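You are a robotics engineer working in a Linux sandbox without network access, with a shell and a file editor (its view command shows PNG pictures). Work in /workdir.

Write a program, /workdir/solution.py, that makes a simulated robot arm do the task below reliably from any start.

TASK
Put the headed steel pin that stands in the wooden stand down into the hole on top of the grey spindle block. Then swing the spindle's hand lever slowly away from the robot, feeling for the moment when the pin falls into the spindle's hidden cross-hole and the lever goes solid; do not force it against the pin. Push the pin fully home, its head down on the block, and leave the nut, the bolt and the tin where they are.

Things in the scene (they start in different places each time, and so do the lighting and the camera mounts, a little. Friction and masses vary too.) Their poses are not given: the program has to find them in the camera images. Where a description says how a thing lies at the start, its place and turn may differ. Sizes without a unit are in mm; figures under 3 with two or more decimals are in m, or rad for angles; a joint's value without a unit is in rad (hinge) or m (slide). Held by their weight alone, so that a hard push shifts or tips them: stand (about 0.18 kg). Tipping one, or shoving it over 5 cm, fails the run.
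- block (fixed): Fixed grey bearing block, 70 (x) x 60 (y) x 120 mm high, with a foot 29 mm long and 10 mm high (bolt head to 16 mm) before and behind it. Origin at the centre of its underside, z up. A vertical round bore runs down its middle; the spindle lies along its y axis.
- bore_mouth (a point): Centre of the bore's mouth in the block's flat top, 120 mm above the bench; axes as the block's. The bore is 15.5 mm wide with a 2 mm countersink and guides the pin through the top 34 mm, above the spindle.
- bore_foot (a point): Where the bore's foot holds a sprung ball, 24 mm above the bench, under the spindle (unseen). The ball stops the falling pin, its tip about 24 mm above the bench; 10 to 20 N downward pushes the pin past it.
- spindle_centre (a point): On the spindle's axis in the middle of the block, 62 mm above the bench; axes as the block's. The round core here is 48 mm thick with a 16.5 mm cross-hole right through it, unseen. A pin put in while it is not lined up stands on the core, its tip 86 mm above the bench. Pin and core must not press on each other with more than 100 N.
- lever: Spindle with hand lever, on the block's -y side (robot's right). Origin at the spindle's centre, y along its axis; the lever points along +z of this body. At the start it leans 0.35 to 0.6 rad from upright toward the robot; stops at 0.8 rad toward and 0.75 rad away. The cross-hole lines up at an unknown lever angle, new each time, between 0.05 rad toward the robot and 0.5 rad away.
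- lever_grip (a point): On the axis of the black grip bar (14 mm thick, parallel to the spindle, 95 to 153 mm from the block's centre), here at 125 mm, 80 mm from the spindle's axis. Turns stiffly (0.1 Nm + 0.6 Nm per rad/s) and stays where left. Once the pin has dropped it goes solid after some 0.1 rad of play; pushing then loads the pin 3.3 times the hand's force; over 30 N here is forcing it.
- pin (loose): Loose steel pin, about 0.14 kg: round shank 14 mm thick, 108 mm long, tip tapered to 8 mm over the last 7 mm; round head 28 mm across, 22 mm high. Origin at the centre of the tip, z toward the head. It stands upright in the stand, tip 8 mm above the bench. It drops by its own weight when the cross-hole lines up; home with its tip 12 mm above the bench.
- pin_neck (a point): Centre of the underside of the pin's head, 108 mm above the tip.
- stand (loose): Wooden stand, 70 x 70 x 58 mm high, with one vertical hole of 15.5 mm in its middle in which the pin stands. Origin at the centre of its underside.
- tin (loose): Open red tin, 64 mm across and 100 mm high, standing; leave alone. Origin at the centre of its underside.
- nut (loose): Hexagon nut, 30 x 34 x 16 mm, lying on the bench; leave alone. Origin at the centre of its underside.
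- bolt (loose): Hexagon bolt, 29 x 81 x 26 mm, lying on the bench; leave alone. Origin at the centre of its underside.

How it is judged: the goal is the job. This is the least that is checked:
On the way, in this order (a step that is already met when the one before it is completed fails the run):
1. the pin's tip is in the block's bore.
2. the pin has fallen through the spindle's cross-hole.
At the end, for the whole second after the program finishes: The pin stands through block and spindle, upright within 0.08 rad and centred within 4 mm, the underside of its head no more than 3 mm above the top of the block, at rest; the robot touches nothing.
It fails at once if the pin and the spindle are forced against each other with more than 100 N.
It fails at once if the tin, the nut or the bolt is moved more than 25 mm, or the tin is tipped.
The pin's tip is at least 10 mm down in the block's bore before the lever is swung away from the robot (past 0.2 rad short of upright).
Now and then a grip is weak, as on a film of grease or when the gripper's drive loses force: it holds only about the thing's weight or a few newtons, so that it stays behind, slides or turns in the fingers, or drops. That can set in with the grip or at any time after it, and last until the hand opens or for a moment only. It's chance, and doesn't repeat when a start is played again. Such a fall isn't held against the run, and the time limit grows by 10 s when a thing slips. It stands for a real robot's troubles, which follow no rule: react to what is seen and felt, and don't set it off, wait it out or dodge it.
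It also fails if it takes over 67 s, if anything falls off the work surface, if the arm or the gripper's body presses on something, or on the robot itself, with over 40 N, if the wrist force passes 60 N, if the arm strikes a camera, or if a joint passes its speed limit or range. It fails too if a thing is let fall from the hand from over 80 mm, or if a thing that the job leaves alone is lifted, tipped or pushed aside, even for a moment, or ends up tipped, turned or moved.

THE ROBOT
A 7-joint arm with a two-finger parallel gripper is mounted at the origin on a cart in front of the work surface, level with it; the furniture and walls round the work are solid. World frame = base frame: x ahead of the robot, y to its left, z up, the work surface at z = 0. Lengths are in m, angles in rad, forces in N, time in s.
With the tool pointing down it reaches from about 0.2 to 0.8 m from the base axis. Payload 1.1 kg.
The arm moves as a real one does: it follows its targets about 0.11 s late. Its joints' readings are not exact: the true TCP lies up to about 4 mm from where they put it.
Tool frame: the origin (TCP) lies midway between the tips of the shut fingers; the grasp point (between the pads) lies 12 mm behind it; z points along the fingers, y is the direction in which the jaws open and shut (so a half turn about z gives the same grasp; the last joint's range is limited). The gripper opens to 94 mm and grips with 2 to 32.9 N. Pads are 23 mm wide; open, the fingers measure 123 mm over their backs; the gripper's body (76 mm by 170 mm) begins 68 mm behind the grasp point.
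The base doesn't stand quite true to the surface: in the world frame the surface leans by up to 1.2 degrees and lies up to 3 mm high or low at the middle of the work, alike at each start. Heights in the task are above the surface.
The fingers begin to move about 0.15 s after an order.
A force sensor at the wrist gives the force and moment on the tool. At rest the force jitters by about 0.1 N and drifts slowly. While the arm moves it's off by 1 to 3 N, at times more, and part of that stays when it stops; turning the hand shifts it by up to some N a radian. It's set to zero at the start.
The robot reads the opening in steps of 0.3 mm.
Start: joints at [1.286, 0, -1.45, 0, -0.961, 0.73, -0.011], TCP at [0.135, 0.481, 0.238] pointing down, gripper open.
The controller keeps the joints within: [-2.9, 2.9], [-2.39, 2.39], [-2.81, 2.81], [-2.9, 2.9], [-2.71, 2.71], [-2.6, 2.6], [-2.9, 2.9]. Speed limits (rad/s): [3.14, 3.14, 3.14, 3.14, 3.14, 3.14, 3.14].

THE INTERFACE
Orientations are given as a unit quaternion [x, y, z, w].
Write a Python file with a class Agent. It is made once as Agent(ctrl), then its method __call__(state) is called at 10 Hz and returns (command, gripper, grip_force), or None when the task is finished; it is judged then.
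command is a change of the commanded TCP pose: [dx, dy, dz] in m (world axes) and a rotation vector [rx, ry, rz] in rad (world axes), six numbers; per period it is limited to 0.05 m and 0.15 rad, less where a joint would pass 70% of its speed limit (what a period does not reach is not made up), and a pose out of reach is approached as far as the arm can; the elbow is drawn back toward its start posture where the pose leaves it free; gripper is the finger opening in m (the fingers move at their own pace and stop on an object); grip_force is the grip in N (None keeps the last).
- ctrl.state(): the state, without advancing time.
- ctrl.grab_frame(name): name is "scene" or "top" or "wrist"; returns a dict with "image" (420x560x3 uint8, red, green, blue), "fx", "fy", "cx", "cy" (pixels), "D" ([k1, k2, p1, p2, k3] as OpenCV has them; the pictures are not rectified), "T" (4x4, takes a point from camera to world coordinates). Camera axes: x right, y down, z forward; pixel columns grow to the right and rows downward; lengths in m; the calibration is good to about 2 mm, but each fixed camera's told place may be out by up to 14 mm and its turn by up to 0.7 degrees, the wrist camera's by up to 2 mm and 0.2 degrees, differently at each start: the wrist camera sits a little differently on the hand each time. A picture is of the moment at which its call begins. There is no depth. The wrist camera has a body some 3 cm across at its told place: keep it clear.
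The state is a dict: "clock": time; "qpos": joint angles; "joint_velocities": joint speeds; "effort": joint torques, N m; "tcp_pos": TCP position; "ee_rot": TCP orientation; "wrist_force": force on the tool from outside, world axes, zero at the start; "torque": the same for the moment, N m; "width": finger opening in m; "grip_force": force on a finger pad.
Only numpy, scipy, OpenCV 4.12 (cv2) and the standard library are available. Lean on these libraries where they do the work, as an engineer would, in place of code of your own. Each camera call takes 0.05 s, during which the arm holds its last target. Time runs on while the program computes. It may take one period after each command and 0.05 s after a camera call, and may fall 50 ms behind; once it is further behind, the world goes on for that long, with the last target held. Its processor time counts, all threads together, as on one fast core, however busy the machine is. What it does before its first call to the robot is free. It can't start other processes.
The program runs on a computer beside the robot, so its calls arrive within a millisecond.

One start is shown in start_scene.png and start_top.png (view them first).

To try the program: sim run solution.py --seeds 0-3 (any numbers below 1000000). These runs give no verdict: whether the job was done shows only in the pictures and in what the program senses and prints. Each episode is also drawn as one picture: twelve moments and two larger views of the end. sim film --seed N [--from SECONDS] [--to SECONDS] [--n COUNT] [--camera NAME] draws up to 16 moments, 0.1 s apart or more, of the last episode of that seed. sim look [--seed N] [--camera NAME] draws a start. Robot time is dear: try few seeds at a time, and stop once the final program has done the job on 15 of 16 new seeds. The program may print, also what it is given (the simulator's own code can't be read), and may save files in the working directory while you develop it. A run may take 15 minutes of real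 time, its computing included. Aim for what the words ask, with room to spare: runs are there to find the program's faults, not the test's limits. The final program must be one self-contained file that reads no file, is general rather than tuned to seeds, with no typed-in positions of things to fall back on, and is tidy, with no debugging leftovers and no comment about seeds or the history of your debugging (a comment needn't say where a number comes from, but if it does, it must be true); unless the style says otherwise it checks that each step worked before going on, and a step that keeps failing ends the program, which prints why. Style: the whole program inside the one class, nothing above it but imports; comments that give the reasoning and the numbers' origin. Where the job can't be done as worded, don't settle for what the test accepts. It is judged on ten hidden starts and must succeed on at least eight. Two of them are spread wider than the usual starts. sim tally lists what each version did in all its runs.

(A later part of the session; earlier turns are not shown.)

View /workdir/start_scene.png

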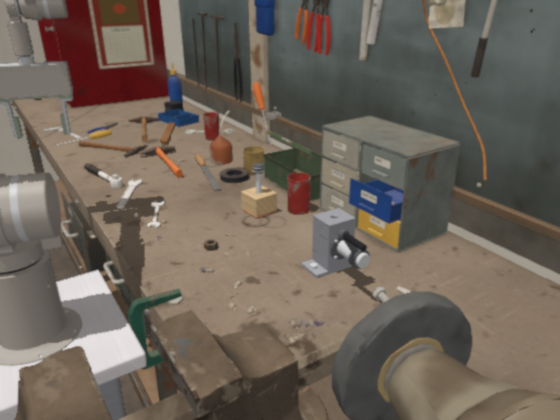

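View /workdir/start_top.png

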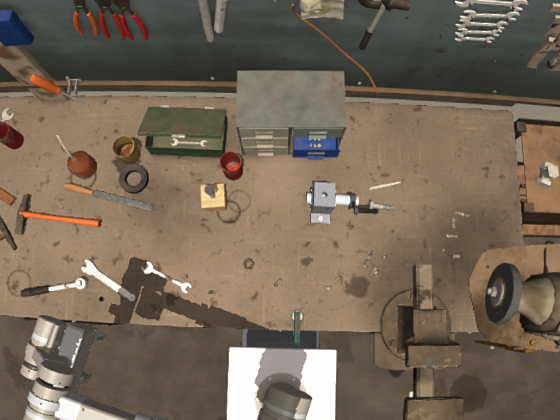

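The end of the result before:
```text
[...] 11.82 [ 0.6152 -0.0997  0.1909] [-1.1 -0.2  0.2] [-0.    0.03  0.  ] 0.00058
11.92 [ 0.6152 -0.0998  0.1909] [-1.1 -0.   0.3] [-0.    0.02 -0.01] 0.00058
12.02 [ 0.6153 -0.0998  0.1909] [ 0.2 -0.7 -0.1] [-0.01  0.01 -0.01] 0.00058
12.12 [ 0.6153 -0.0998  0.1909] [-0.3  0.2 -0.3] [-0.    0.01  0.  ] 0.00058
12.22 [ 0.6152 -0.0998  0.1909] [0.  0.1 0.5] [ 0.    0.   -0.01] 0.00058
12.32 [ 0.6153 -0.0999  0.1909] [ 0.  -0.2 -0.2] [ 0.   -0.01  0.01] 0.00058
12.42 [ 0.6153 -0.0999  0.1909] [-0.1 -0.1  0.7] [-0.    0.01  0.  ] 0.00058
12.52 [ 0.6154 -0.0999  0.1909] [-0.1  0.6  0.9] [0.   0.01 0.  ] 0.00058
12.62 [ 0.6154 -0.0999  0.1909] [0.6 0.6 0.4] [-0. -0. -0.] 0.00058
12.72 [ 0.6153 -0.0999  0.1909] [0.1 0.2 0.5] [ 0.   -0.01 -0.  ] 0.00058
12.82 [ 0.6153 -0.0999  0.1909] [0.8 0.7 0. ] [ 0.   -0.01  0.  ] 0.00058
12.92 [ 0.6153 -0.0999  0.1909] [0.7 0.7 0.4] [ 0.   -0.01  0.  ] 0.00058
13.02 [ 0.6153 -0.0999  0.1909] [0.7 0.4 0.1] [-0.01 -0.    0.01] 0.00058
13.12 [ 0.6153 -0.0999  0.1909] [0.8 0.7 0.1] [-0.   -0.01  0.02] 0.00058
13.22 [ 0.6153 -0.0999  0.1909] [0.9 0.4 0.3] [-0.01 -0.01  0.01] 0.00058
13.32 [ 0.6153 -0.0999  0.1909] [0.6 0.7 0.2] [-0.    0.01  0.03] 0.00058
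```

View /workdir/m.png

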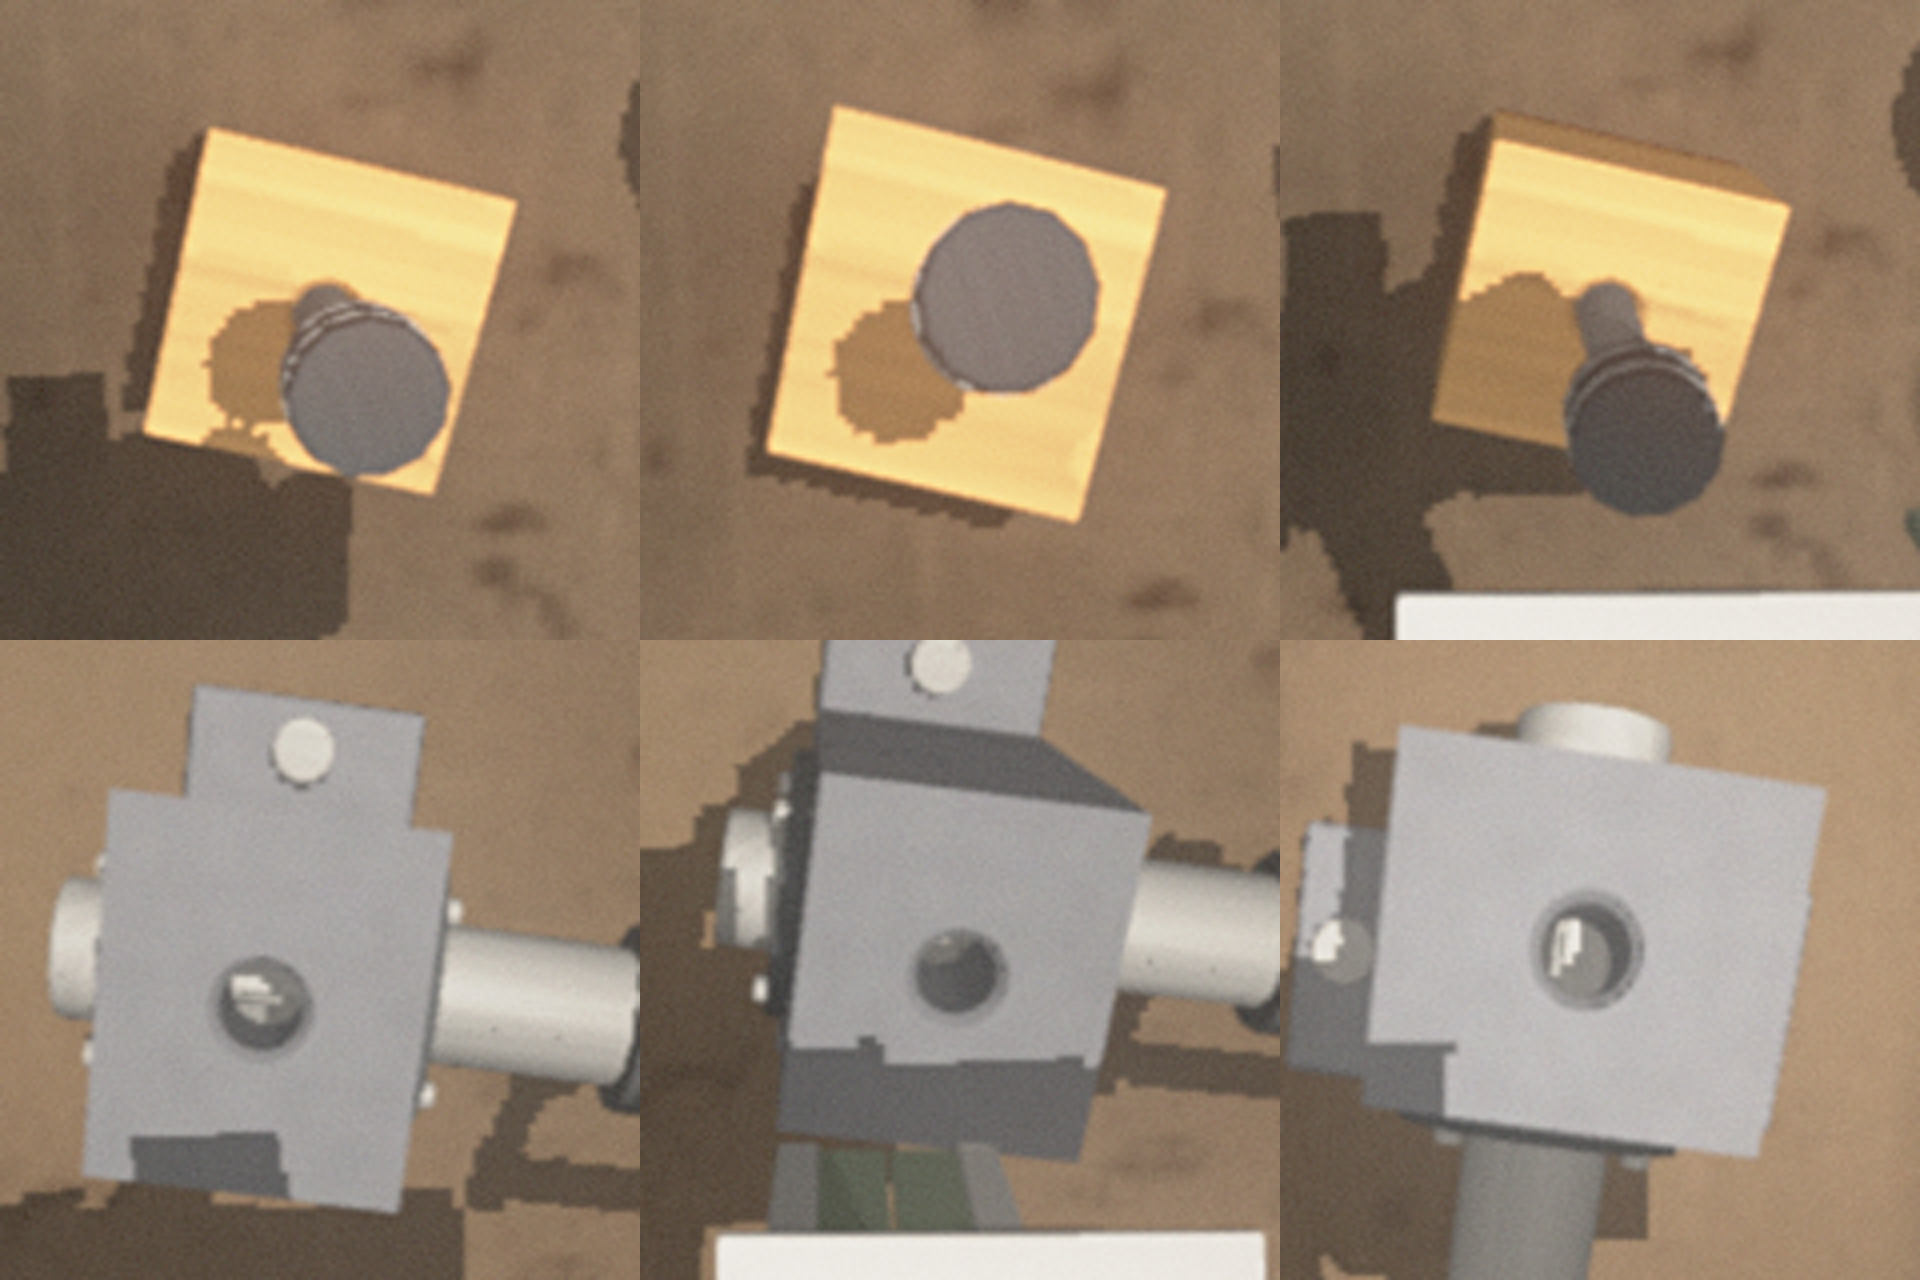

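```bash
cd /workdir; cat > solution.py <<'E'
import cv2
import numpy as np
from scipy.optimize import least_squares
from scipy.spatial.transform import Rotation


class Agent:
    """Pin from the stand into the bore, swing the lever until it goes solid, push the pin home."""

    class Failed(Exception):
        """A step that keeps failing; the text says why."""

    DT = 0.1
    BLOCK_TOP, BLOCK_HALF = 0.120, (0.035, 0.030)
    STAND_TOP, STAND_HALF = 0.058, (0.035, 0.035)
    SHANK, HEAD, HEAD_R = 0.108, 0.022, 0.014
    TIP_IN_STAND, TIP_ON_CORE, TIP_ON_BALL, TIP_HOME = 0.008, 0.086, 0.024, 0.012
    SPINDLE_Z, LEVER_R, BAR_Y, BAR_R = 0.062, 0.080, -0.125, 0.007
    PAD_HALF = 0.0115
    GRIP = 32.0
    OPEN = 0.060
    HOLD = 0.104
    UP = np.array([0.0, 0.0, 1.0])

    def __init__(self, ctrl):
        cv2.setNumThreads(1)
        self.ctrl = ctrl
        self.state = None
        self.opening = 0.094
        self.steps = self.job()

    def __call__(self, state):
        self.state = state
        try:
            return next(self.steps), self.opening, self.GRIP
        except StopIteration:
            return None
        except self.Failed as why:
            self.say(f"giving up: {why}")
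            return None

    def say(self, text):
        print(f"[{self.state['clock']:5.1f} s] {text}")

    # ---------------------------------------------------------------- geometry

    @staticmethod
    def turn(yaw):
        return Rotation.from_rotvec([0.0, 0.0, yaw])

    def down(self, yaw):
        return self.turn(yaw) * Rotation.from_rotvec([0.0, np.pi, 0.0])

    @staticmethod
    def project(frame, points):
        T = np.asarray(frame["T"])
        local = (points - T[:3, 3]) @ T[:3, :3]
        xy = local[..., :2] / np.maximum(local[..., 2:], 1e-3)
        xy = xy * (1 + frame["D"][0] * (xy ** 2).sum(-1, keepdims=True))
        return (xy * [frame["fx"], frame["fy"]] + [frame["cx"], frame["cy"]]).astype(np.float32)

    def sample(self, frame, image, points):
        return cv2.remap(image, self.project(frame, points), None, cv2.INTER_LINEAR,
                         borderMode=cv2.BORDER_REPLICATE)

    @staticmethod
    def grid(centre, half, step):
        x, y = (np.arange(-round(h / step), round(h / step) + 1) * step for h in half)
        x, y = np.meshgrid(x, y, indexing="ij")
        return np.dstack([x, y, 0 * x]) + centre

    # ------------------------------------------------------------------ vision

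    def grab(self, name):
        frame = dict(self.ctrl.grab_frame(name))
        log = np.log(frame["image"].astype(np.float32) + 8)
        log -= np.median(log[100:270:3, 100:460:3].reshape(-1, 3), axis=0)
        frame["light"] = log.mean(2)
        frame["grey"] = log[..., 2] - log[..., 0]
        frame["yellow"] = log[..., 1] - log[..., 2]
        return frame

    @staticmethod
    def mean_over(image, mask):
        return cv2.filter2D(image, -1, (mask / mask.sum()).astype(np.float32))

    def spot_stand(self, frame, points, step):
        light, grey = (self.sample(frame, frame[k], points) for k in ("light", "grey"))
        wood = np.clip(light / 0.3, 0, 1) * np.clip((0.2 - grey) / 0.15, 0, 1)
        r = np.linalg.norm(self.grid(0, (0.07, 0.07), step), axis=2)
        score = self.mean_over(wood, r < 0.036) - self.mean_over(wood, (r > 0.052) & (r < 0.07))
        best = np.unravel_index(score.argmax(), score.shape)
        return points[best], score[best]

    def spot_block(self, frame, points, step):
        light, grey = (self.sample(frame, frame[k], points) for k in ("light", "grey"))
        grey = np.clip(grey / 0.25, 0, 1) * np.clip((light + 0.2) / 0.3, 0, 1)
        u, v, _ = np.moveaxis(self.grid(0, (0.07, 0.07), step), 2, 0)
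        r = np.hypot(u, v)
        hole = self.mean_over(light, (r > 0.012) & (r < 0.022)) - self.mean_over(light, r < 0.006)
        body = self.mean_over(grey, (r > 0.011) & (r < 0.030))
        spindle = self.mean_over(grey, (abs(u) < 0.014) & (v < -0.035) & (v > -0.065))
        beside = self.mean_over(grey, (abs(u) < 0.05) & (v > 0.052))
        score = (body + 0.3 * spindle - beside) * (0.3 + 0.7 * np.clip(hole / 0.3, 0, 1))
        best = np.unravel_index(score.argmax(), score.shape)
        return points[best], score[best]

    @staticmethod
    def rectangle(half, count=20):
        t = np.linspace(-0.9, 0.9, count)[:, None]
        points, normals = [], []
        for n in np.array([[1.0, 0, 0], [-1, 0, 0], [0, 1, 0], [0, -1, 0]]):
            points.append((n + t * [n[1], n[0], 0]) * [*half, 0])
            normals.append(np.tile(n, (count, 1)))
        return np.vstack(points), np.vstack(normals)

    @staticmethod
    def circle(radius, count=48):
        a = np.linspace(0, 2 * np.pi, count, endpoint=False)
        normals = np.c_[np.cos(a), np.sin(a), 0 * a]
        return radius * normals, normals

    def search_outline(self, frame, image, outline, centre, reach, yaws, cap):
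        """Best place and yaw of a level outline whose inside is higher in `image` than its outside."""
        step = 0.0015
        size = np.linalg.norm(outline[0], axis=1).max() + step
        points = self.grid(centre, (reach + size,) * 2, step)
        plan = cv2.GaussianBlur(self.sample(frame, image, points), (0, 0), 0.8)
        slope = np.dstack(np.gradient(plan))
        slope /= np.maximum(np.linalg.norm(slope, axis=2, keepdims=True), cap)
        n = round(size / step)
        found = []
        for yaw in yaws:
            place, normals = (self.turn(yaw).apply(a)[:, :2] for a in outline)
            kernel = np.zeros((2 * n + 1, 2 * n + 1, 2), np.float32)
            np.add.at(kernel, tuple(np.rint(place / step).astype(int).T + n), -normals / len(normals))
            score = cv2.matchTemplate(slope, kernel, cv2.TM_CCORR)
            i, j = np.unravel_index(score.argmax(), score.shape)
            found.append((score[i, j], points[i + n, j + n], yaw))
        return max(found, key=lambda f: f[0])

    def fit_outline(self, frame, image, outline, centre, yaw, free_height=True):
        """Refine an outline's pose on the edges near it; also gives the share of it that was seen."""
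        eye = np.asarray(frame["T"])[:3, 3]
        pose = np.r_[centre, yaw]
        start = pose.copy()
        prior = np.array([0, 0, 0.02 if free_height else 20, 1e-4])
        for reach in (0.004, 0.0025, 0.002):
            place, normals = (self.turn(pose[3]).apply(a) for a in outline)
            offsets = np.arange(-reach, reach + 1e-6, 0.0002)
            lines = (place + pose[:3])[:, None] + offsets[:, None] * normals[:, None]
            profile = cv2.GaussianBlur(self.sample(frame, image, lines), (13, 1), 2.5)
            fall = -np.gradient(profile, axis=1)
            strong = fall.max(1) > 0.5 * np.percentile(fall.max(1), 60)
            rays = lines[np.arange(len(lines)), fall.argmax(1)] - eye

            def misfit(p):
                seen = eye + rays * (p[2] - eye[2]) / rays[:, 2:]
                local = self.turn(-p[3]).apply(seen - p[:3])
                return np.r_[((local - outline[0]) * outline[1]).sum(1)[strong], prior * (p - start)]

            result = least_squares(misfit, pose, loss="cauchy", f_scale=0.0004, x_scale=[1, 1, 3, 30])
            pose = result.x
        return pose[:3], pose[3], (abs(result.fun[:-4]) < 0.0008).sum() / len(rays)

    def see_block(self, frame, near):
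        outline = self.rectangle(self.BLOCK_HALF)
        image = frame["grey"]
        score, centre, yaw = self.search_outline(frame, image, outline, near, 0.045,
                                                 np.arange(-0.8, 0.81, 0.05), 0.05)
        return self.fit_outline(frame, image, outline, centre, yaw)

    def see_stand(self, frame, near):
        outline = self.rectangle(self.STAND_HALF)
        image = frame["light"] - frame["grey"]
        score, centre, yaw = self.search_outline(frame, image, outline, near, 0.045,
                                                 np.arange(-0.8, 0.8, 0.05), 0.08)
        return self.fit_outline(frame, image, outline, centre, yaw)

    def see_head(self, frame, near):
        outline = self.circle(self.HEAD_R)
        score, centre, _ = self.search_outline(frame, frame["grey"], outline, near, 0.012, [0.0], 0.08)
        centre, _, seen = self.fit_outline(frame, frame["grey"], outline, centre, 0.0, free_height=False)
        return centre, seen

    def on_lever(self, angle, y=BAR_Y):
        local = [self.LEVER_R * np.sin(angle), y,
                 self.SPINDLE_Z + self.LEVER_R * np.cos(angle) - self.BLOCK_TOP]
        return self.bore + self.turn(self.yaw).apply(local)

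    def see_lever(self, frame):
        angles = np.arange(-0.8, 0.76, 0.01)
        ends = np.array([[self.on_lever(a, y) for y in (-0.105, -0.147)] for a in angles])
        bars = np.linspace(ends[:, 0], ends[:, 1], 12, axis=1)
        across = self.turn(self.yaw).apply([1.0, 0, 0])
        light = {d: self.sample(frame, frame["light"], bars + d * 0.001 * across).mean(1)
                 for d in (-11, -4, 0, 4, 11)}
        bar = (light[-4] + light[0] + light[4]) / 3
        score = (light[-11] + light[11]) / 2 - 2 * bar
        return angles[score.argmax()], score.max()

    # ------------------------------------------------------------------ motion

    @property
    def tcp(self):
        return np.asarray(self.state["tcp_pos"])

    @property
    def force(self):
        return np.asarray(self.state["wrist_force"])

    def command(self, pos, rot=None):
        rot = self.rot if rot is None else rot
        step = np.r_[pos - self.pos, (rot * self.rot.inv()).as_rotvec()]
        self.pos, self.rot = np.array(pos), rot
        yield step

    def wait(self, seconds):
        for _ in range(round(seconds / self.DT)):
            yield np.zeros(6)

    def move(self, pos, rot=None, speed=0.4):
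        start, start_rot = self.pos, self.rot
        swing = np.zeros(3) if rot is None else (rot * start_rot.inv()).as_rotvec()
        length, angle = np.linalg.norm(pos - start), np.linalg.norm(swing)
        seconds = max(1.5 * length / speed, 1.5 * angle / 1.3, np.sqrt(6 * length / 1.2), 0.2)
        for u in np.linspace(0, 1, int(np.ceil(seconds / self.DT)) + 1)[1:]:
            s = u * u * (3 - 2 * u)
            yield from self.command(start + s * (pos - start), Rotation.from_rotvec(s * swing) * start_rot)

    def settle(self, tolerance=0.001, seconds=1.2):
        for _ in range(round(seconds / self.DT)):
            yield from self.wait(self.DT)
            if np.linalg.norm(self.tcp - self.pos) < tolerance:
                return

    def tare(self):
        readings = []
        for _ in range(3):
            yield from self.wait(self.DT)
            readings.append(self.force)
        return np.mean(readings, axis=0)

    def look_from(self, point, height, yaw):
        rot = self.down(yaw)
        goal = point - rot.apply(self.camera)
        goal[2] = height
        yield from self.move(goal, rot)
        yield from self.settle(0.003)
        yield from self.wait(0.1)
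        return self.grab("wrist")

    # --------------------------------------------------------------- the steps

    def job(self):
        self.pos, self.rot = self.tcp, Rotation.from_quat(self.state["ee_rot"])
        eye = np.asarray(self.ctrl.grab_frame("wrist")["T"])[:3, 3]
        self.camera = self.rot.inv().apply(eye - self.pos)
        top = self.grab("top")
        bench = self.grid([0.49, 0.05, 0], (0.27, 0.45), 0.003)
        self.stand, s1 = self.spot_stand(top, bench + self.STAND_TOP * self.UP, 0.003)
        self.bore, s2 = self.spot_block(top, bench + self.BLOCK_TOP * self.UP, 0.003)
        self.say(f"coarse {self.stand} {s1} {self.bore} {s2}")
        yield from self.survey_block()
        yield from self.take_from_stand()
        yield from self.insert()
        yield from self.swing_lever()
        yield from self.push_home()

    def survey_block(self):
        self.yaw = 0.0
        for _ in range(3):
            frame = yield from self.look_from(self.bore, 0.20, 0.0)
            guess = self.bore
            self.bore, self.yaw, seen = self.see_block(frame, self.bore)
            self.lever, dark = self.see_lever(frame)
            self.say(f"block {self.bore} {self.yaw:.3f} {seen:.2f} lever {self.lever:.2f} {dark:.2f}")
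            if np.linalg.norm((self.bore - guess)[:2]) < 0.008:
                return

    def take_from_stand(self):
        for _ in range(3):
            frame = yield from self.look_from(self.stand, 0.19, self.yaw)
            guess = self.stand
            self.stand, _, seen = self.see_stand(frame, self.stand)
            self.say(f"stand {self.stand} {seen:.2f}")
            if np.linalg.norm((self.stand - guess)[:2]) < 0.008:
                break
        tip_z = self.stand[2] - self.STAND_TOP + self.TIP_IN_STAND
        head, seen = self.see_head(frame, np.r_[self.stand[:2], tip_z + self.SHANK + self.HEAD])
        self.say(f"head {head} {seen:.2f}")
        self.opening = self.OPEN
        yield from self.move(head + 0.015 * self.UP)
        yield from self.move(np.r_[head[:2], tip_z + self.HOLD])
        yield from self.settle()
        self.opening = 0.0
        yield from self.wait(0.7)
        self.grab("wrist")
        yield from self.move(np.r_[head[:2], self.bore[2] + self.HOLD + 0.03], speed=0.2)
        self.grab("wrist")

    def insert(self):
        yield from self.move(self.bore + (self.HOLD + 0.03) * self.UP)
        yield from self.move(self.bore + (self.HOLD + 0.008) * self.UP)
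        yield from self.settle()
        self.grab("wrist")
        zero = yield from self.tare()
        floor = self.bore[2] - self.BLOCK_TOP + self.TIP_ON_CORE + self.HOLD
        while self.pos[2] > floor - 0.008:
            push = self.force - zero
            if push[2] > 6:
                break
            give = np.r_[0.0002 * np.sign(push[:2]) * np.clip(abs(push[:2]) - 1, 0, 4), 0]
            yield from self.command(self.pos - 0.002 * self.UP + give)
        self.say(f"inserted {self.tcp[2] - floor:.4f}")
        yield from self.command(np.r_[self.pos[:2], self.tcp[2] + 0.001])
        self.grab("wrist")
        self.opening = self.OPEN
        yield from self.wait(0.5)
        yield from self.move(self.pos + 0.055 * self.UP)
        yield from self.wait(0.2)
        self.grab("wrist")

    def pusher(self, angle):
        ahead = self.turn(self.yaw).apply([1.0, 0, 0])
        return self.on_lever(angle) - (self.BAR_R + self.PAD_HALF) * ahead - 0.012 * self.UP

    def swing_lever(self):
        ahead = self.turn(self.yaw).apply([1.0, 0, 0])
        start = self.pusher(self.lever) - 0.012 * ahead
        self.opening = 0.0
        yield from self.move(np.r_[start[:2], self.pos[2]])
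        yield from self.move(start)
        yield from self.settle(0.002)
        self.grab("wrist")
        zero = yield from self.tare()
        angle = self.lever - 0.1
        while angle < 0.8:
            push = -(self.force - zero) @ ahead
            if push > 8:
                break
            angle += (0.3 if angle < -0.25 else 0.13) * self.DT
            yield from self.command(self.pusher(angle))
        self.say(f"solid at {angle:.2f} {push:.1f}")
        yield from self.move(self.pos - 0.012 * ahead)
        self.grab("wrist")
        yield from self.move(np.r_[self.pos[:2], self.bore[2] + 0.12])

    def push_home(self):
        yield from self.move(self.bore + 0.12 * self.UP)
        yield from self.wait(0.3)
        self.grab("wrist")
        yield from self.move(self.bore + 0.045 * self.UP)
        yield from self.settle(0.002)
        zero = yield from self.tare()
        while self.pos[2] > self.bore[2]:
            push = (self.force - zero)[2]
            if push > 30:
                break
            yield from self.command(self.pos - 0.001 * self.UP)
        self.say(f"home {self.tcp[2] - self.bore[2]:.4f}")
        yield from self.move(self.pos + 0.06 * self.UP)
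        yield from self.wait(0.3)
        self.grab("wrist")
E
cat > wrap.txt <<'E'


import pickle
np.set_printoptions(precision=4,suppress=True,linewidth=170)
Base=Agent
class Agent(Base):
    def __init__(s,c):
        s.F=[];s.L=[];s.M=[];Base.__init__(s,c)
    def grab(s,n):
        f=Base.grab(s,n);g={k:f[k] for k in('image','T','D','fx','fy','cx','cy')};g['name']=n;g['st']=s.state;s.F.append(g);return f
    def say(s,t):
        s.M.append((s.state['clock'],t));Base.say(s,t)
    def dump(s):
        n='d/r_%d.pkl'%(s.F[0]['T'][0][3]*1e6);print(n)
        pickle.dump((s.F,s.L,s.M,{k:getattr(s,k,None) for k in('bore','yaw','stand','lever')}),open(n,'wb'))
    def __call__(s,st):
        try: r=Base.__call__(s,st)
        except Exception:
            s.dump();raise
        s.L.append(dict(st,cmd=np.array(s.pos),op=s.opening))
        if r is None or (st['clock']>66 and len(s.L)%20==0): s.dump()
        return r
E
cat > off.py <<'E'
import pickle,glob,numpy as np,cv2,time
from solution import Agent
np.set_printoptions(precision=4,suppress=True,linewidth=170)
class C:
    def grab_frame(s,n): return s.f
c=C();A=Agent(c)
def G(f): c.f=f; return A.grab('x')
E
python3 - <<'E'
from off import *
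F,L=pickle.load(open(glob.glob('d/p1_*')[0],'rb'))
for i in (2,3,4,5):
    f=G(F[i]);t=time.time();r=A.see_stand(f,np.array([.582,.329,.058]));print(r,time.time()-t, A.see_head(f,r[0]+[0,0,.08]))
for i in (6,7,8,11,14):
    f=G(F[i]);t=time.time();r=A.see_block(f,np.array([.615,.02,.12]));A.bore,A.yaw=r[:2];print(r,time.time()-t,A.see_lever(f))
f=dict(F[0]);bench=A.grid([0.49,0.05,0],(0.27,0.45),0.003)
for n in ['start_top.png']+[f'pics/look_{i}.png' for i in list(range(1,7))+list(range(9,33))]:
    f['image']=cv2.imread(n)[...,::-1].copy();g=G(f)
    print(n,*A.spot_stand(g,bench+[0,0,.058],.003),*A.spot_block(g,bench+[0,0,.12],.003))
E
```

```text
(array([0.5993, 0.3177, 0.0766]), np.float64(-0.22253271127226792), np.float64(1.0)) 0.4379899501800537 (array([0.6015, 0.3173, 0.1566]), np.float64(0.6666666666666666))
(array([0.5995, 0.3178, 0.0733]), np.float64(-0.22331537768730964), np.float64(0.975)) 0.34398460388183594 (array([0.6014, 0.3178, 0.1533]), np.float64(0.7083333333333334))
(array([0.5984, 0.3181, 0.0726]), np.float64(-0.2238719141425529), np.float64(1.0)) 0.38016176223754883 (array([0.5987, 0.3183, 0.1526]), np.float64(0.5833333333333334))
(array([0.6001, 0.3178, 0.0736]), np.float64(-0.22213056917880306), np.float64(0.8)) 0.4138209819793701 (array([0.6027, 0.3171, 0.1536]), np.float64(0.6041666666666666))
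(array([0.6256, 0.0048, 0.1303]), np.float64(-0.13483353125985903), np.float64(0.5)) 0.407848596572876 (np.float64(-0.3899999999999997), np.float32(1.3329655))
(array([0.626 , 0.0049, 0.1268]), np.float64(-0.12801699857493404), np.float64(0.5625)) 0.3702225685119629 (np.float64(-0.3999999999999997), np.float32(1.3690125))
(array([0.6277, 0.0056, 0.1285]), np.float64(-0.12332486131524692), np.float64(0.4125)) 0.4086728096008301 (np.float64(-0.4099999999999997), np.float32(1.3959222))
(array([0.6287, 0.0013, 0.1319]), np.float64(-0.1262262856265022), np.float64(0.525)) 0.42448997497558594 (np.float64(-0.23999999999999955), np.float32(0.4114828))
(array([0.6257, 0.0007, 0.1283]), np.float64(-0.12324043588824632), np.float64(0.55)) 0.3510289192199707 (np.float64(-0.44999999999999973), np.float32(2.06322))
start_top.png [0.574 0.242 0.058] 0.6234054 [ 0.562 -0.088  0.12 ] 1.1279418
pics/look_1.png [0.592 0.332 0.058] 0.63679016 [0.613 0.02  0.12 ] 1.1567655
pics/look_2.png [0.544 0.29  0.058] 0.49204206 [ 0.562 -0.04   0.12 ] 1.12221
pics/look_3.png [0.439 0.299 0.058] 0.6434515 [0.565 0.032 0.12 ] 1.1610445
pics/look_4.png [0.37  0.344 0.058] 0.40686336 [0.508 0.11  0.12 ] 1.2860844
pics/look_5.png [0.556 0.272 0.058] 0.53264695 [0.478 0.047 0.12 ] 1.2845602
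pics/look_6.png [0.499 0.299 0.058] 0.69487375 [0.532 0.083 0.12 ] 1.2076323
pics/look_9.png [0.463 0.437 0.058] 0.67863244 [0.538 0.185 0.12 ] 1.2871876
pics/look_10.png [0.643 0.002 0.058] 0.28442985 [ 0.556 -0.061  0.12 ] 1.2464423
pics/look_11.png [0.511 0.335 0.058] 0.62951946 [0.475 0.077 0.12 ] 1.2768428
pics/look_12.png [0.514 0.254 0.058] 0.686397 [ 0.49  -0.097  0.12 ] 1.2270427
pics/look_13.png [0.484 0.233 0.058] 0.69099134 [0.502 0.101 0.12 ] 1.2864984
pics/look_14.png [0.538 0.323 0.058] 0.70838904 [0.505 0.029 0.12 ] 1.1355947
pics/look_15.png [0.514 0.29  0.058] 0.74880385 [ 0.58 -0.07  0.12] 1.1942369
pics/look_16.png [0.457 0.356 0.058] 0.7077229 [0.421 0.092 0.12 ] 1.2860527
pics/look_17.png [0.469 0.248 0.058] 0.528691 [0.541 0.077 0.12 ] 1.1565857
pics/look_18.png [0.454 0.353 0.058] 0.58811146 [0.616 0.107 0.12 ] 1.2734771
pics/look_19.png [0.424 0.293 0.058] 0.61250246 [ 0.544 -0.1    0.12 ] 1.2888887
pics/look_20.png [0.496 0.269 0.058] 0.61240983 [0.553 0.059 0.12 ] 1.2855946
pics/look_21.png [0.373 0.203 0.058] 0.49829823 [0.544 0.02  0.12 ] 1.0995352
pics/look_22.png [0.583 0.23  0.058] 0.6542439 [0.484 0.008 0.12 ] 1.2721392
pics/look_23.png [0.4   0.314 0.058] 0.5685835 [0.436 0.098 0.12 ] 1.2761236
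pics/look_24.png [0.49  0.227 0.058] 0.25251818 [0.595 0.014 0.12 ] 1.2449051
pics/look_25.png [0.49  0.185 0.058] 0.62559414 [ 0.544 -0.067  0.12 ] 1.2723547
pics/look_26.png [0.541 0.257 0.058] 0.63217497 [0.625 0.008 0.12 ] 1.265679
pics/look_27.png [0.448 0.188 0.058] 0.68299377 [0.535 0.068 0.12 ] 1.2758689
pics/look_28.png [0.49  0.293 0.058] 0.6323923 [0.619 0.119 0.12 ] 1.1881112
pics/look_29.png [0.529 0.209 0.058] 0.58855194 [ 0.541 -0.052  0.12 ] 1.2090843
pics/look_30.png [0.4   0.305 0.058] 0.5897675 [0.472 0.158 0.12 ] 1.1585711
pics/look_31.png [0.427 0.329 0.058] 0.6652396 [ 0.406 -0.067  0.12 ] 1.2609161
pics/look_32.png [0.451 0.239 0.058] 0.63184226 [ 0.487 -0.064  0.12 ] 1.2947205
```

```bash
cd /workdir; python3 - <<'E'
from off import *
F,L=pickle.load(open(glob.glob('d/p1_*')[0],'rb'))
def tri(fs,ps):
    M=np.zeros((3,3));b=np.zeros(3)
    for f,p in zip(fs,ps):
        e=f['T'][:3,3];d=(p-e)/np.linalg.norm(p-e);P=np.eye(3)-np.outer(d,d);M+=P;b+=P@e
    return np.linalg.solve(M,b)
ims=[]
def draw(f,c,y,o):
    P=A.project(f,A.turn(y).apply(o[0])+c);m=P.mean(0).astype(int)-80;m=np.maximum(m,0)
    im=cv2.resize(f['image'][m[1]:m[1]+160,m[0]:m[0]+160,::-1],None,fx=4,fy=4,interpolation=cv2.INTER_CUBIC)
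    for p in (P-m+.5)*4-.5: cv2.circle(im,tuple(p.round().astype(int)),1,(0,0,255),-1)
    ims.append(im)
fs=[G(F[i]) for i in (2,3,4,5)];r=[A.see_stand(f,np.array([.582,.329,.058])) for f in fs];print(tri(fs,[x[0] for x in r]))
for f,x in list(zip(fs,r))[1:]:draw(f,x[0],x[1],A.rectangle(A.STAND_HALF))
fs=[G(F[i]) for i in (6,7,8,11,14)];r=[A.see_block(f,np.array([.615,.02,.12])) for f in fs];print(tri(fs,[x[0] for x in r]),tri(fs[:3],[x[0] for x in r]))
for f,x in list(zip(fs,r))[1:4]:draw(f,x[0],x[1],A.rectangle(A.BLOCK_HALF))
cv2.imwrite('m.png',np.vstack([np.hstack(ims[:3]),np.hstack(ims[3:])]))
for n,p in (('10',(.546,.233)),('24',(.468,.215)),('22',(.582,.23)),('4',(.363,.344)),('25',(.489,.185))):
    im=cv2.imread(f'pics/look_{n}.png')[...,::-1];u=A.project(F[0],np.array([*p,.058])).astype(int)
    print(n,np.percentile(im[u[1]-8:u[1]+8,u[0]-8:u[0]+8].reshape(-1,3),70,axis=0),np.median(im[100:270,100:460].reshape(-1,3),0),im[u[1]+25,u[0]+25])
E
```

View /workdir/m.png

```text
[0.5985 0.3174 0.0685]
[0.6257 0.0043 0.1235] [0.625  0.0052 0.1212]
10 [255. 251. 192.] [179. 146. 115.] [171 137 107]
24 [255. 252. 204.] [180. 149. 122.] [198 165 132]
22 [237. 199. 140.] [138. 119.  99.] [149 127 105]
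4 [254.  248.  190.5] [174. 149. 122.] [201 171 138]
25 [244. 209. 138.] [135. 114.  91.] [151 126 100]
```

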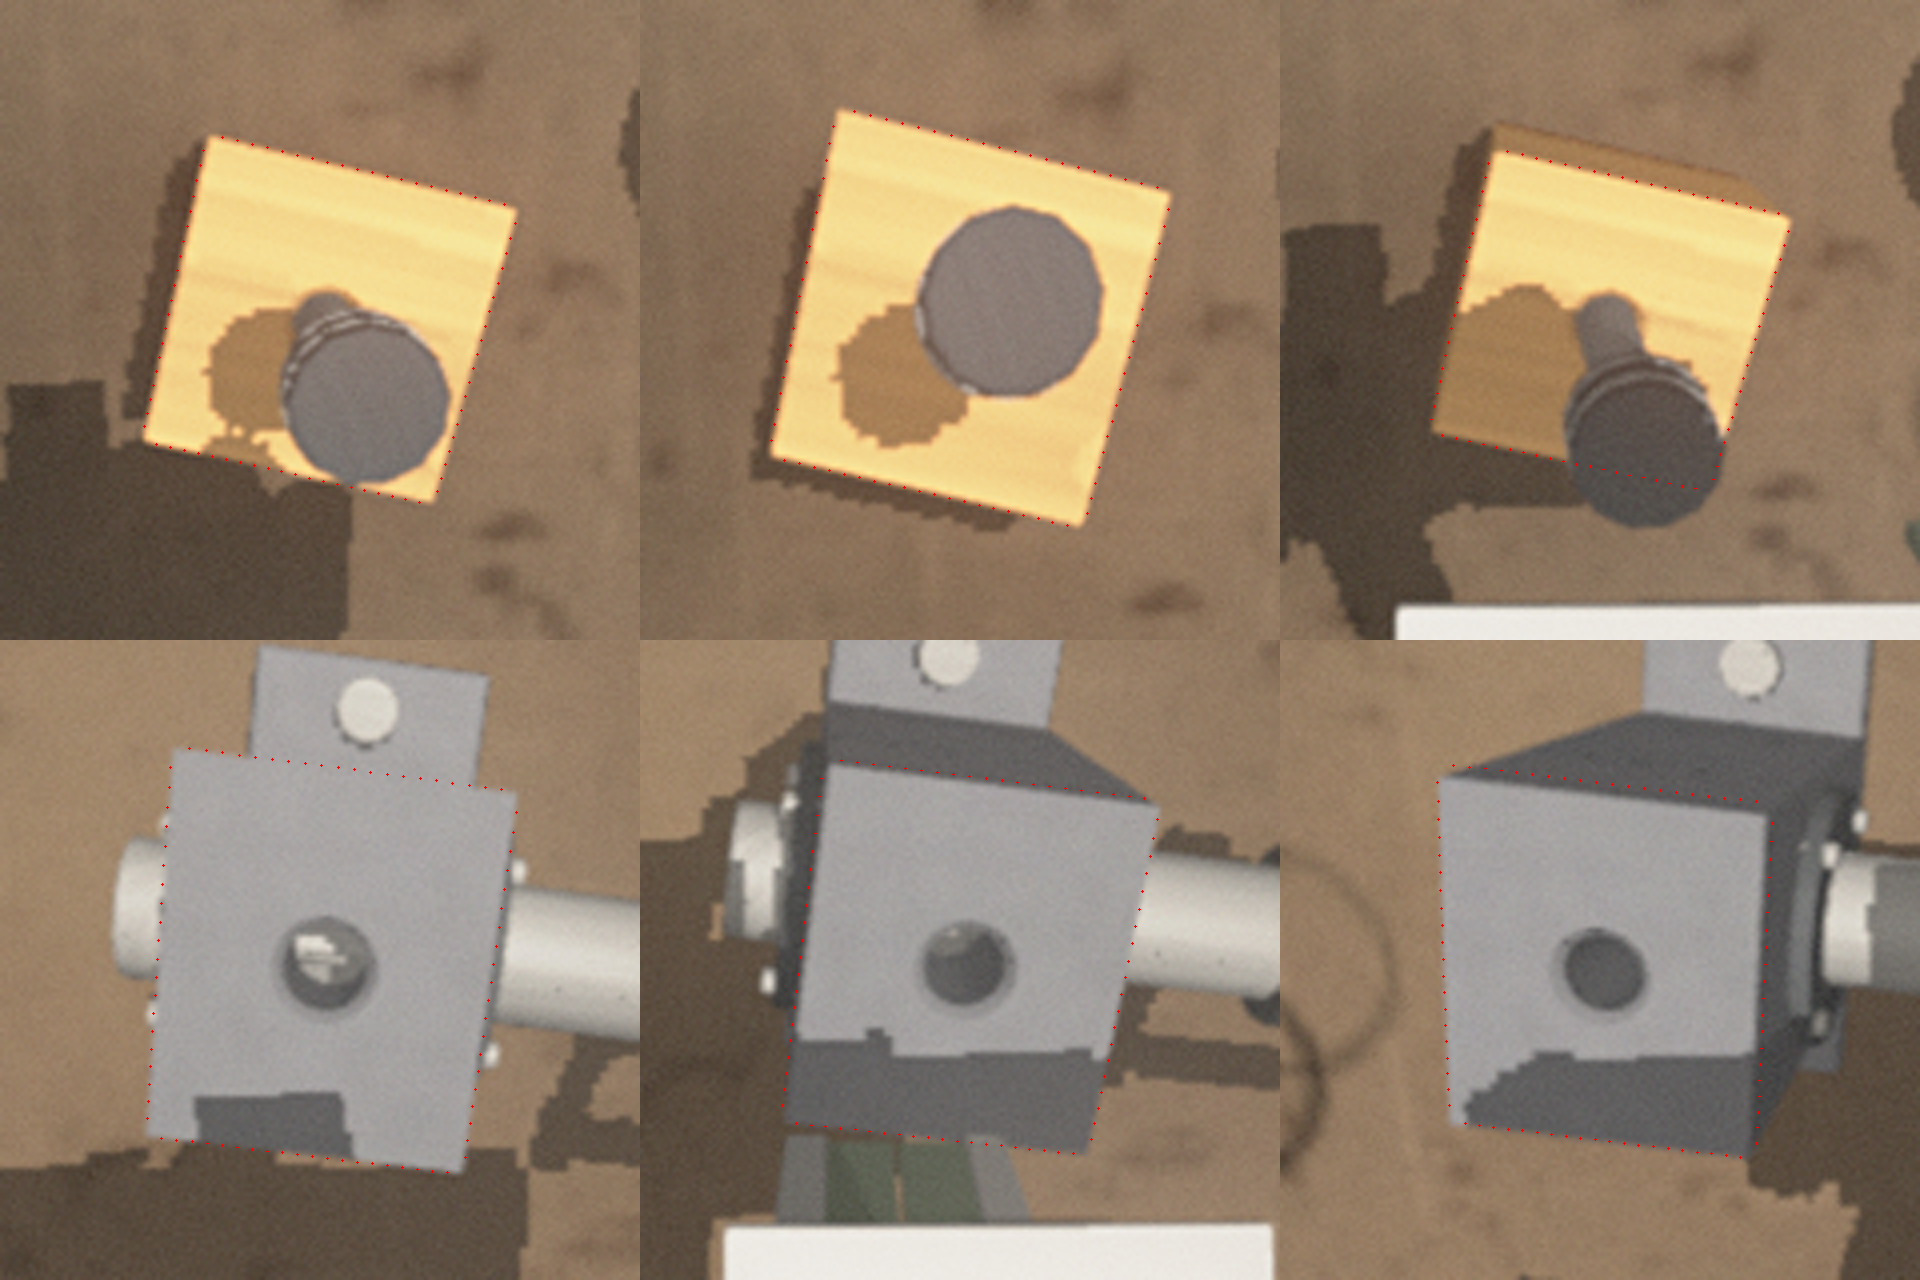

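```bash
cd /workdir; python3 - <<'E'
s=open('solution.py').read()
a=s.index('        log = np.log(frame["image"]');b=s.index('        return frame\n')
s=s[:a]+'''        image = frame["image"].astype(np.float32)
        bench = np.median(image[100:270:3, 100:460:3].reshape(-1, 3), axis=0)
        red, green, blue = np.moveaxis(image / bench, 2, 0)
        frame["light"] = (red + green + blue) / 3
        frame["grey"] = blue - red
        frame["yellow"] = green - blue
        frame["wood"] = image @ np.float32([1, 1, -1]) / (bench @ np.float32([1, 1, -1]))
'''+s[b:]
s=s.replace('''        light, grey = (self.sample(frame, frame[k], points) for k in ("light", "grey"))
        wood = np.clip(light / 0.3, 0, 1) * np.clip((0.2 - grey) / 0.15, 0, 1)
''','''        wood, yellow = (self.sample(frame, frame[k], points) for k in ("wood", "yellow"))
        wood = np.clip((wood - 0.9) / 0.6, 0, 1) * np.clip(yellow / 0.1 + 0.7, 0, 1)
''')
s=s.replace("np.clip(grey / 0.25, 0, 1) * np.clip((light + 0.2) / 0.3, 0, 1)","np.clip(grey / 0.3, 0, 1)")
s=s.replace('frame["light"] - frame["grey"]','frame["wood"]')
s=s.replace("(light[-11] + light[11]) / 2 - 2 * bar","np.log((light[-11] + light[11]) / 2) - 2 * np.log(bar)")
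open('solution.py','w').write(s)
E
python3 - <<'E'
from off import *
F,L=pickle.load(open(glob.glob('d/p1_*')[0],'rb'))
for i in (2,3,4,5):
    f=G(F[i]);t=time.time();r=A.see_stand(f,np.array([.582,.329,.058]));print(r,time.time()-t, A.see_head(f,r[0]+[0,0,.08]))
for i in (6,7,8,11,14):
    f=G(F[i]);t=time.time();r=A.see_block(f,np.array([.615,.02,.12]));A.bore,A.yaw=r[:2];print(r,time.time()-t,A.see_lever(f))
f=dict(F[0]);bench=A.grid([0.49,0.05,0],(0.27,0.45),0.003)
for n in ['start_top.png']+[f'pics/look_{i}.png' for i in list(range(1,7))+list(range(9,33))]:
    f['image']=cv2.imread(n)[...,::-1].copy();g=G(f)
    print(n,*A.spot_stand(g,bench+[0,0,.058],.003),*A.spot_block(g,bench+[0,0,.12],.003))
E
cat > go.sh <<'E'
cat solution.py wrap.txt $2 > dev.py; sim run dev.py --seeds $1
E
sh go.sh 1
```

```text
(array([0.5989, 0.3175, 0.0737]), np.float64(-0.2228308058377987), np.float64(1.0)) 0.33423399925231934 (array([0.6006, 0.3172, 0.1537]), np.float64(0.8333333333333334))
(array([0.5992, 0.3176, 0.0715]), np.float64(-0.2232850074326646), np.float64(0.975)) 0.33315110206604004 (array([0.601 , 0.3173, 0.1515]), np.float64(0.75))
(array([0.5985, 0.3179, 0.0711]), np.float64(-0.22349854358390864), np.float64(1.0)) 0.3314483165740967 (array([0.5975, 0.3175, 0.1511]), np.float64(0.7291666666666666))
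(array([0.5995, 0.3175, 0.0716]), np.float64(-0.22281318605620973), np.float64(0.7875)) 0.33280301094055176 (array([0.602 , 0.317 , 0.1516]), np.float64(0.7291666666666666))
(array([0.6253, 0.0049, 0.1283]), np.float64(-0.13219702040324163), np.float64(0.55)) 0.33840179443359375 (np.float64(-0.3999999999999997), np.float32(1.4543607))
(array([0.6259, 0.005 , 0.1261]), np.float64(-0.12797025464310177), np.float64(0.5875)) 0.3388092517852783 (np.float64(-0.3999999999999997), np.float32(1.5034447))
(array([0.6261, 0.0049, 0.1253]), np.float64(-0.12676061174870945), np.float64(0.85)) 0.3324573040008545 (np.float64(-0.3999999999999997), np.float32(1.5403907))
(array([0.6258, 0.0044, 0.1263]), np.float64(-0.1295911314218002), np.float64(0.9125)) 0.33730030059814453 (np.float64(-0.22999999999999954), np.float32(0.5246857))
(array([0.6259, 0.001 , 0.1268]), np.float64(-0.1247403925249238), np.float64(0.7)) 0.3407297134399414 (np.float64(-0.4299999999999997), np.float32(2.2435122))
start_top.png [0.574 0.239 0.058] 0.5822563 [ 0.562 -0.088  0.12 ] 1.1375729
pics/look_1.png [0.589 0.329 0.058] 0.6620446 [0.613 0.023 0.12 ] 1.1844889
pics/look_2.png [0.538 0.29  0.058] 0.5612285 [ 0.562 -0.037  0.12 ] 1.1670846
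pics/look_3.png [0.442 0.299 0.058] 0.5858357 [0.565 0.035 0.12 ] 1.1997194
pics/look_4.png [0.37  0.341 0.058] 0.48056608 [0.505 0.11  0.12 ] 1.2998222
pics/look_5.png [0.562 0.272 0.058] 0.55966455 [0.478 0.047 0.12 ] 1.2929144
pics/look_6.png [0.499 0.299 0.058] 0.6230674 [0.529 0.086 0.12 ] 1.2437277
pics/look_9.png [0.46  0.434 0.058] 0.6202328 [0.538 0.182 0.12 ] 1.2967391
pics/look_10.png [0.55  0.242 0.058] 0.4504289 [ 0.556 -0.061  0.12 ] 1.248722
pics/look_11.png [0.511 0.332 0.058] 0.6459571 [0.472 0.083 0.12 ] 1.2818731
pics/look_12.png [0.511 0.251 0.058] 0.6121374 [ 0.49  -0.097  0.12 ] 1.2257922
pics/look_13.png [0.484 0.23  0.058] 0.67078805 [0.502 0.101 0.12 ] 1.2978005
pics/look_14.png [0.535 0.323 0.058] 0.6666728 [0.505 0.029 0.12 ] 1.1640424
pics/look_15.png [0.514 0.287 0.058] 0.663325 [ 0.58  -0.067  0.12 ] 1.2075902
pics/look_16.png [0.457 0.356 0.058] 0.6232312 [0.418 0.101 0.12 ] 1.2972944
pics/look_17.png [0.472 0.248 0.058] 0.55300564 [0.541 0.08  0.12 ] 1.1854955
pics/look_18.png [0.451 0.35  0.058] 0.58077025 [0.616 0.107 0.12 ] 1.2834646
pics/look_19.png [0.424 0.293 0.058] 0.55256885 [ 0.544 -0.1    0.12 ] 1.2960933
pics/look_20.png [0.493 0.266 0.058] 0.52844256 [0.553 0.056 0.12 ] 1.2949253
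pics/look_21.png [0.373 0.203 0.058] 0.5036783 [0.544 0.026 0.12 ] 1.142525
pics/look_22.png [0.577 0.23  0.058] 0.6209652 [0.484 0.011 0.12 ] 1.2861993
pics/look_23.png [0.4   0.314 0.058] 0.51454294 [0.433 0.101 0.12 ] 1.2775437
pics/look_24.png [0.481 0.23  0.058] 0.330146 [0.592 0.014 0.12 ] 1.2808406
pics/look_25.png [0.487 0.185 0.058] 0.6290438 [ 0.544 -0.064  0.12 ] 1.2832624
pics/look_26.png [0.541 0.257 0.058] 0.6489966 [0.625 0.005 0.12 ] 1.2812845
pics/look_27.png [0.448 0.188 0.058] 0.70235556 [0.535 0.068 0.12 ] 1.2913069
pics/look_28.png [0.49  0.293 0.058] 0.58052135 [0.619 0.122 0.12 ] 1.225075
pics/look_29.png [0.529 0.209 0.058] 0.61124235 [ 0.541 -0.049  0.12 ] 1.2239524
pics/look_30.png [0.397 0.308 0.058] 0.56680155 [0.472 0.161 0.12 ] 1.2333646
pics/look_31.png [0.424 0.326 0.058] 0.5964893 [ 0.406 -0.067  0.12 ] 1.2598782
pics/look_32.png [0.448 0.239 0.058] 0.6234549 [ 0.487 -0.064  0.12 ] 1.2853272
seed 1: ran (31.59 s, 0.74 s of it while the program computed)
  peaks (forces smoothed over 0.04 s; joint_speed as a share of its limit): {'wrist_N': 35.04, 'joint_speed': 0.3}
  printed:
    [  0.0 s] coarse [0.589 0.329 0.058] 0.6618959903717041 [0.613 0.023 0.12 ] 1.1842199563980103
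    [  2.7 s] block [0.6279 0.0052 0.126 ] -0.130 0.59 lever -0.49 1.48
    [  3.5 s] block [0.6259 0.0051 0.1252] -0.130 0.61 lever -0.46 1.50
    [  5.3 s] stand [0.5988 0.3181 0.0711] 1.00
    [  6.1 s] stand [0.5988 0.3179 0.071 ] 1.00
    [  6.1 s] head [0.5981 0.3164 0.151 ] 0.58
    [ 14.1 s] inserted 0.0032
    [ 22.6 s] solid at 0.25 9.6
    [ 29.3 s] home 0.0214
    d/r_278654.pkl
seed 1 drawn, picture: /workdir/pics/film_3_1.png
1 run
```

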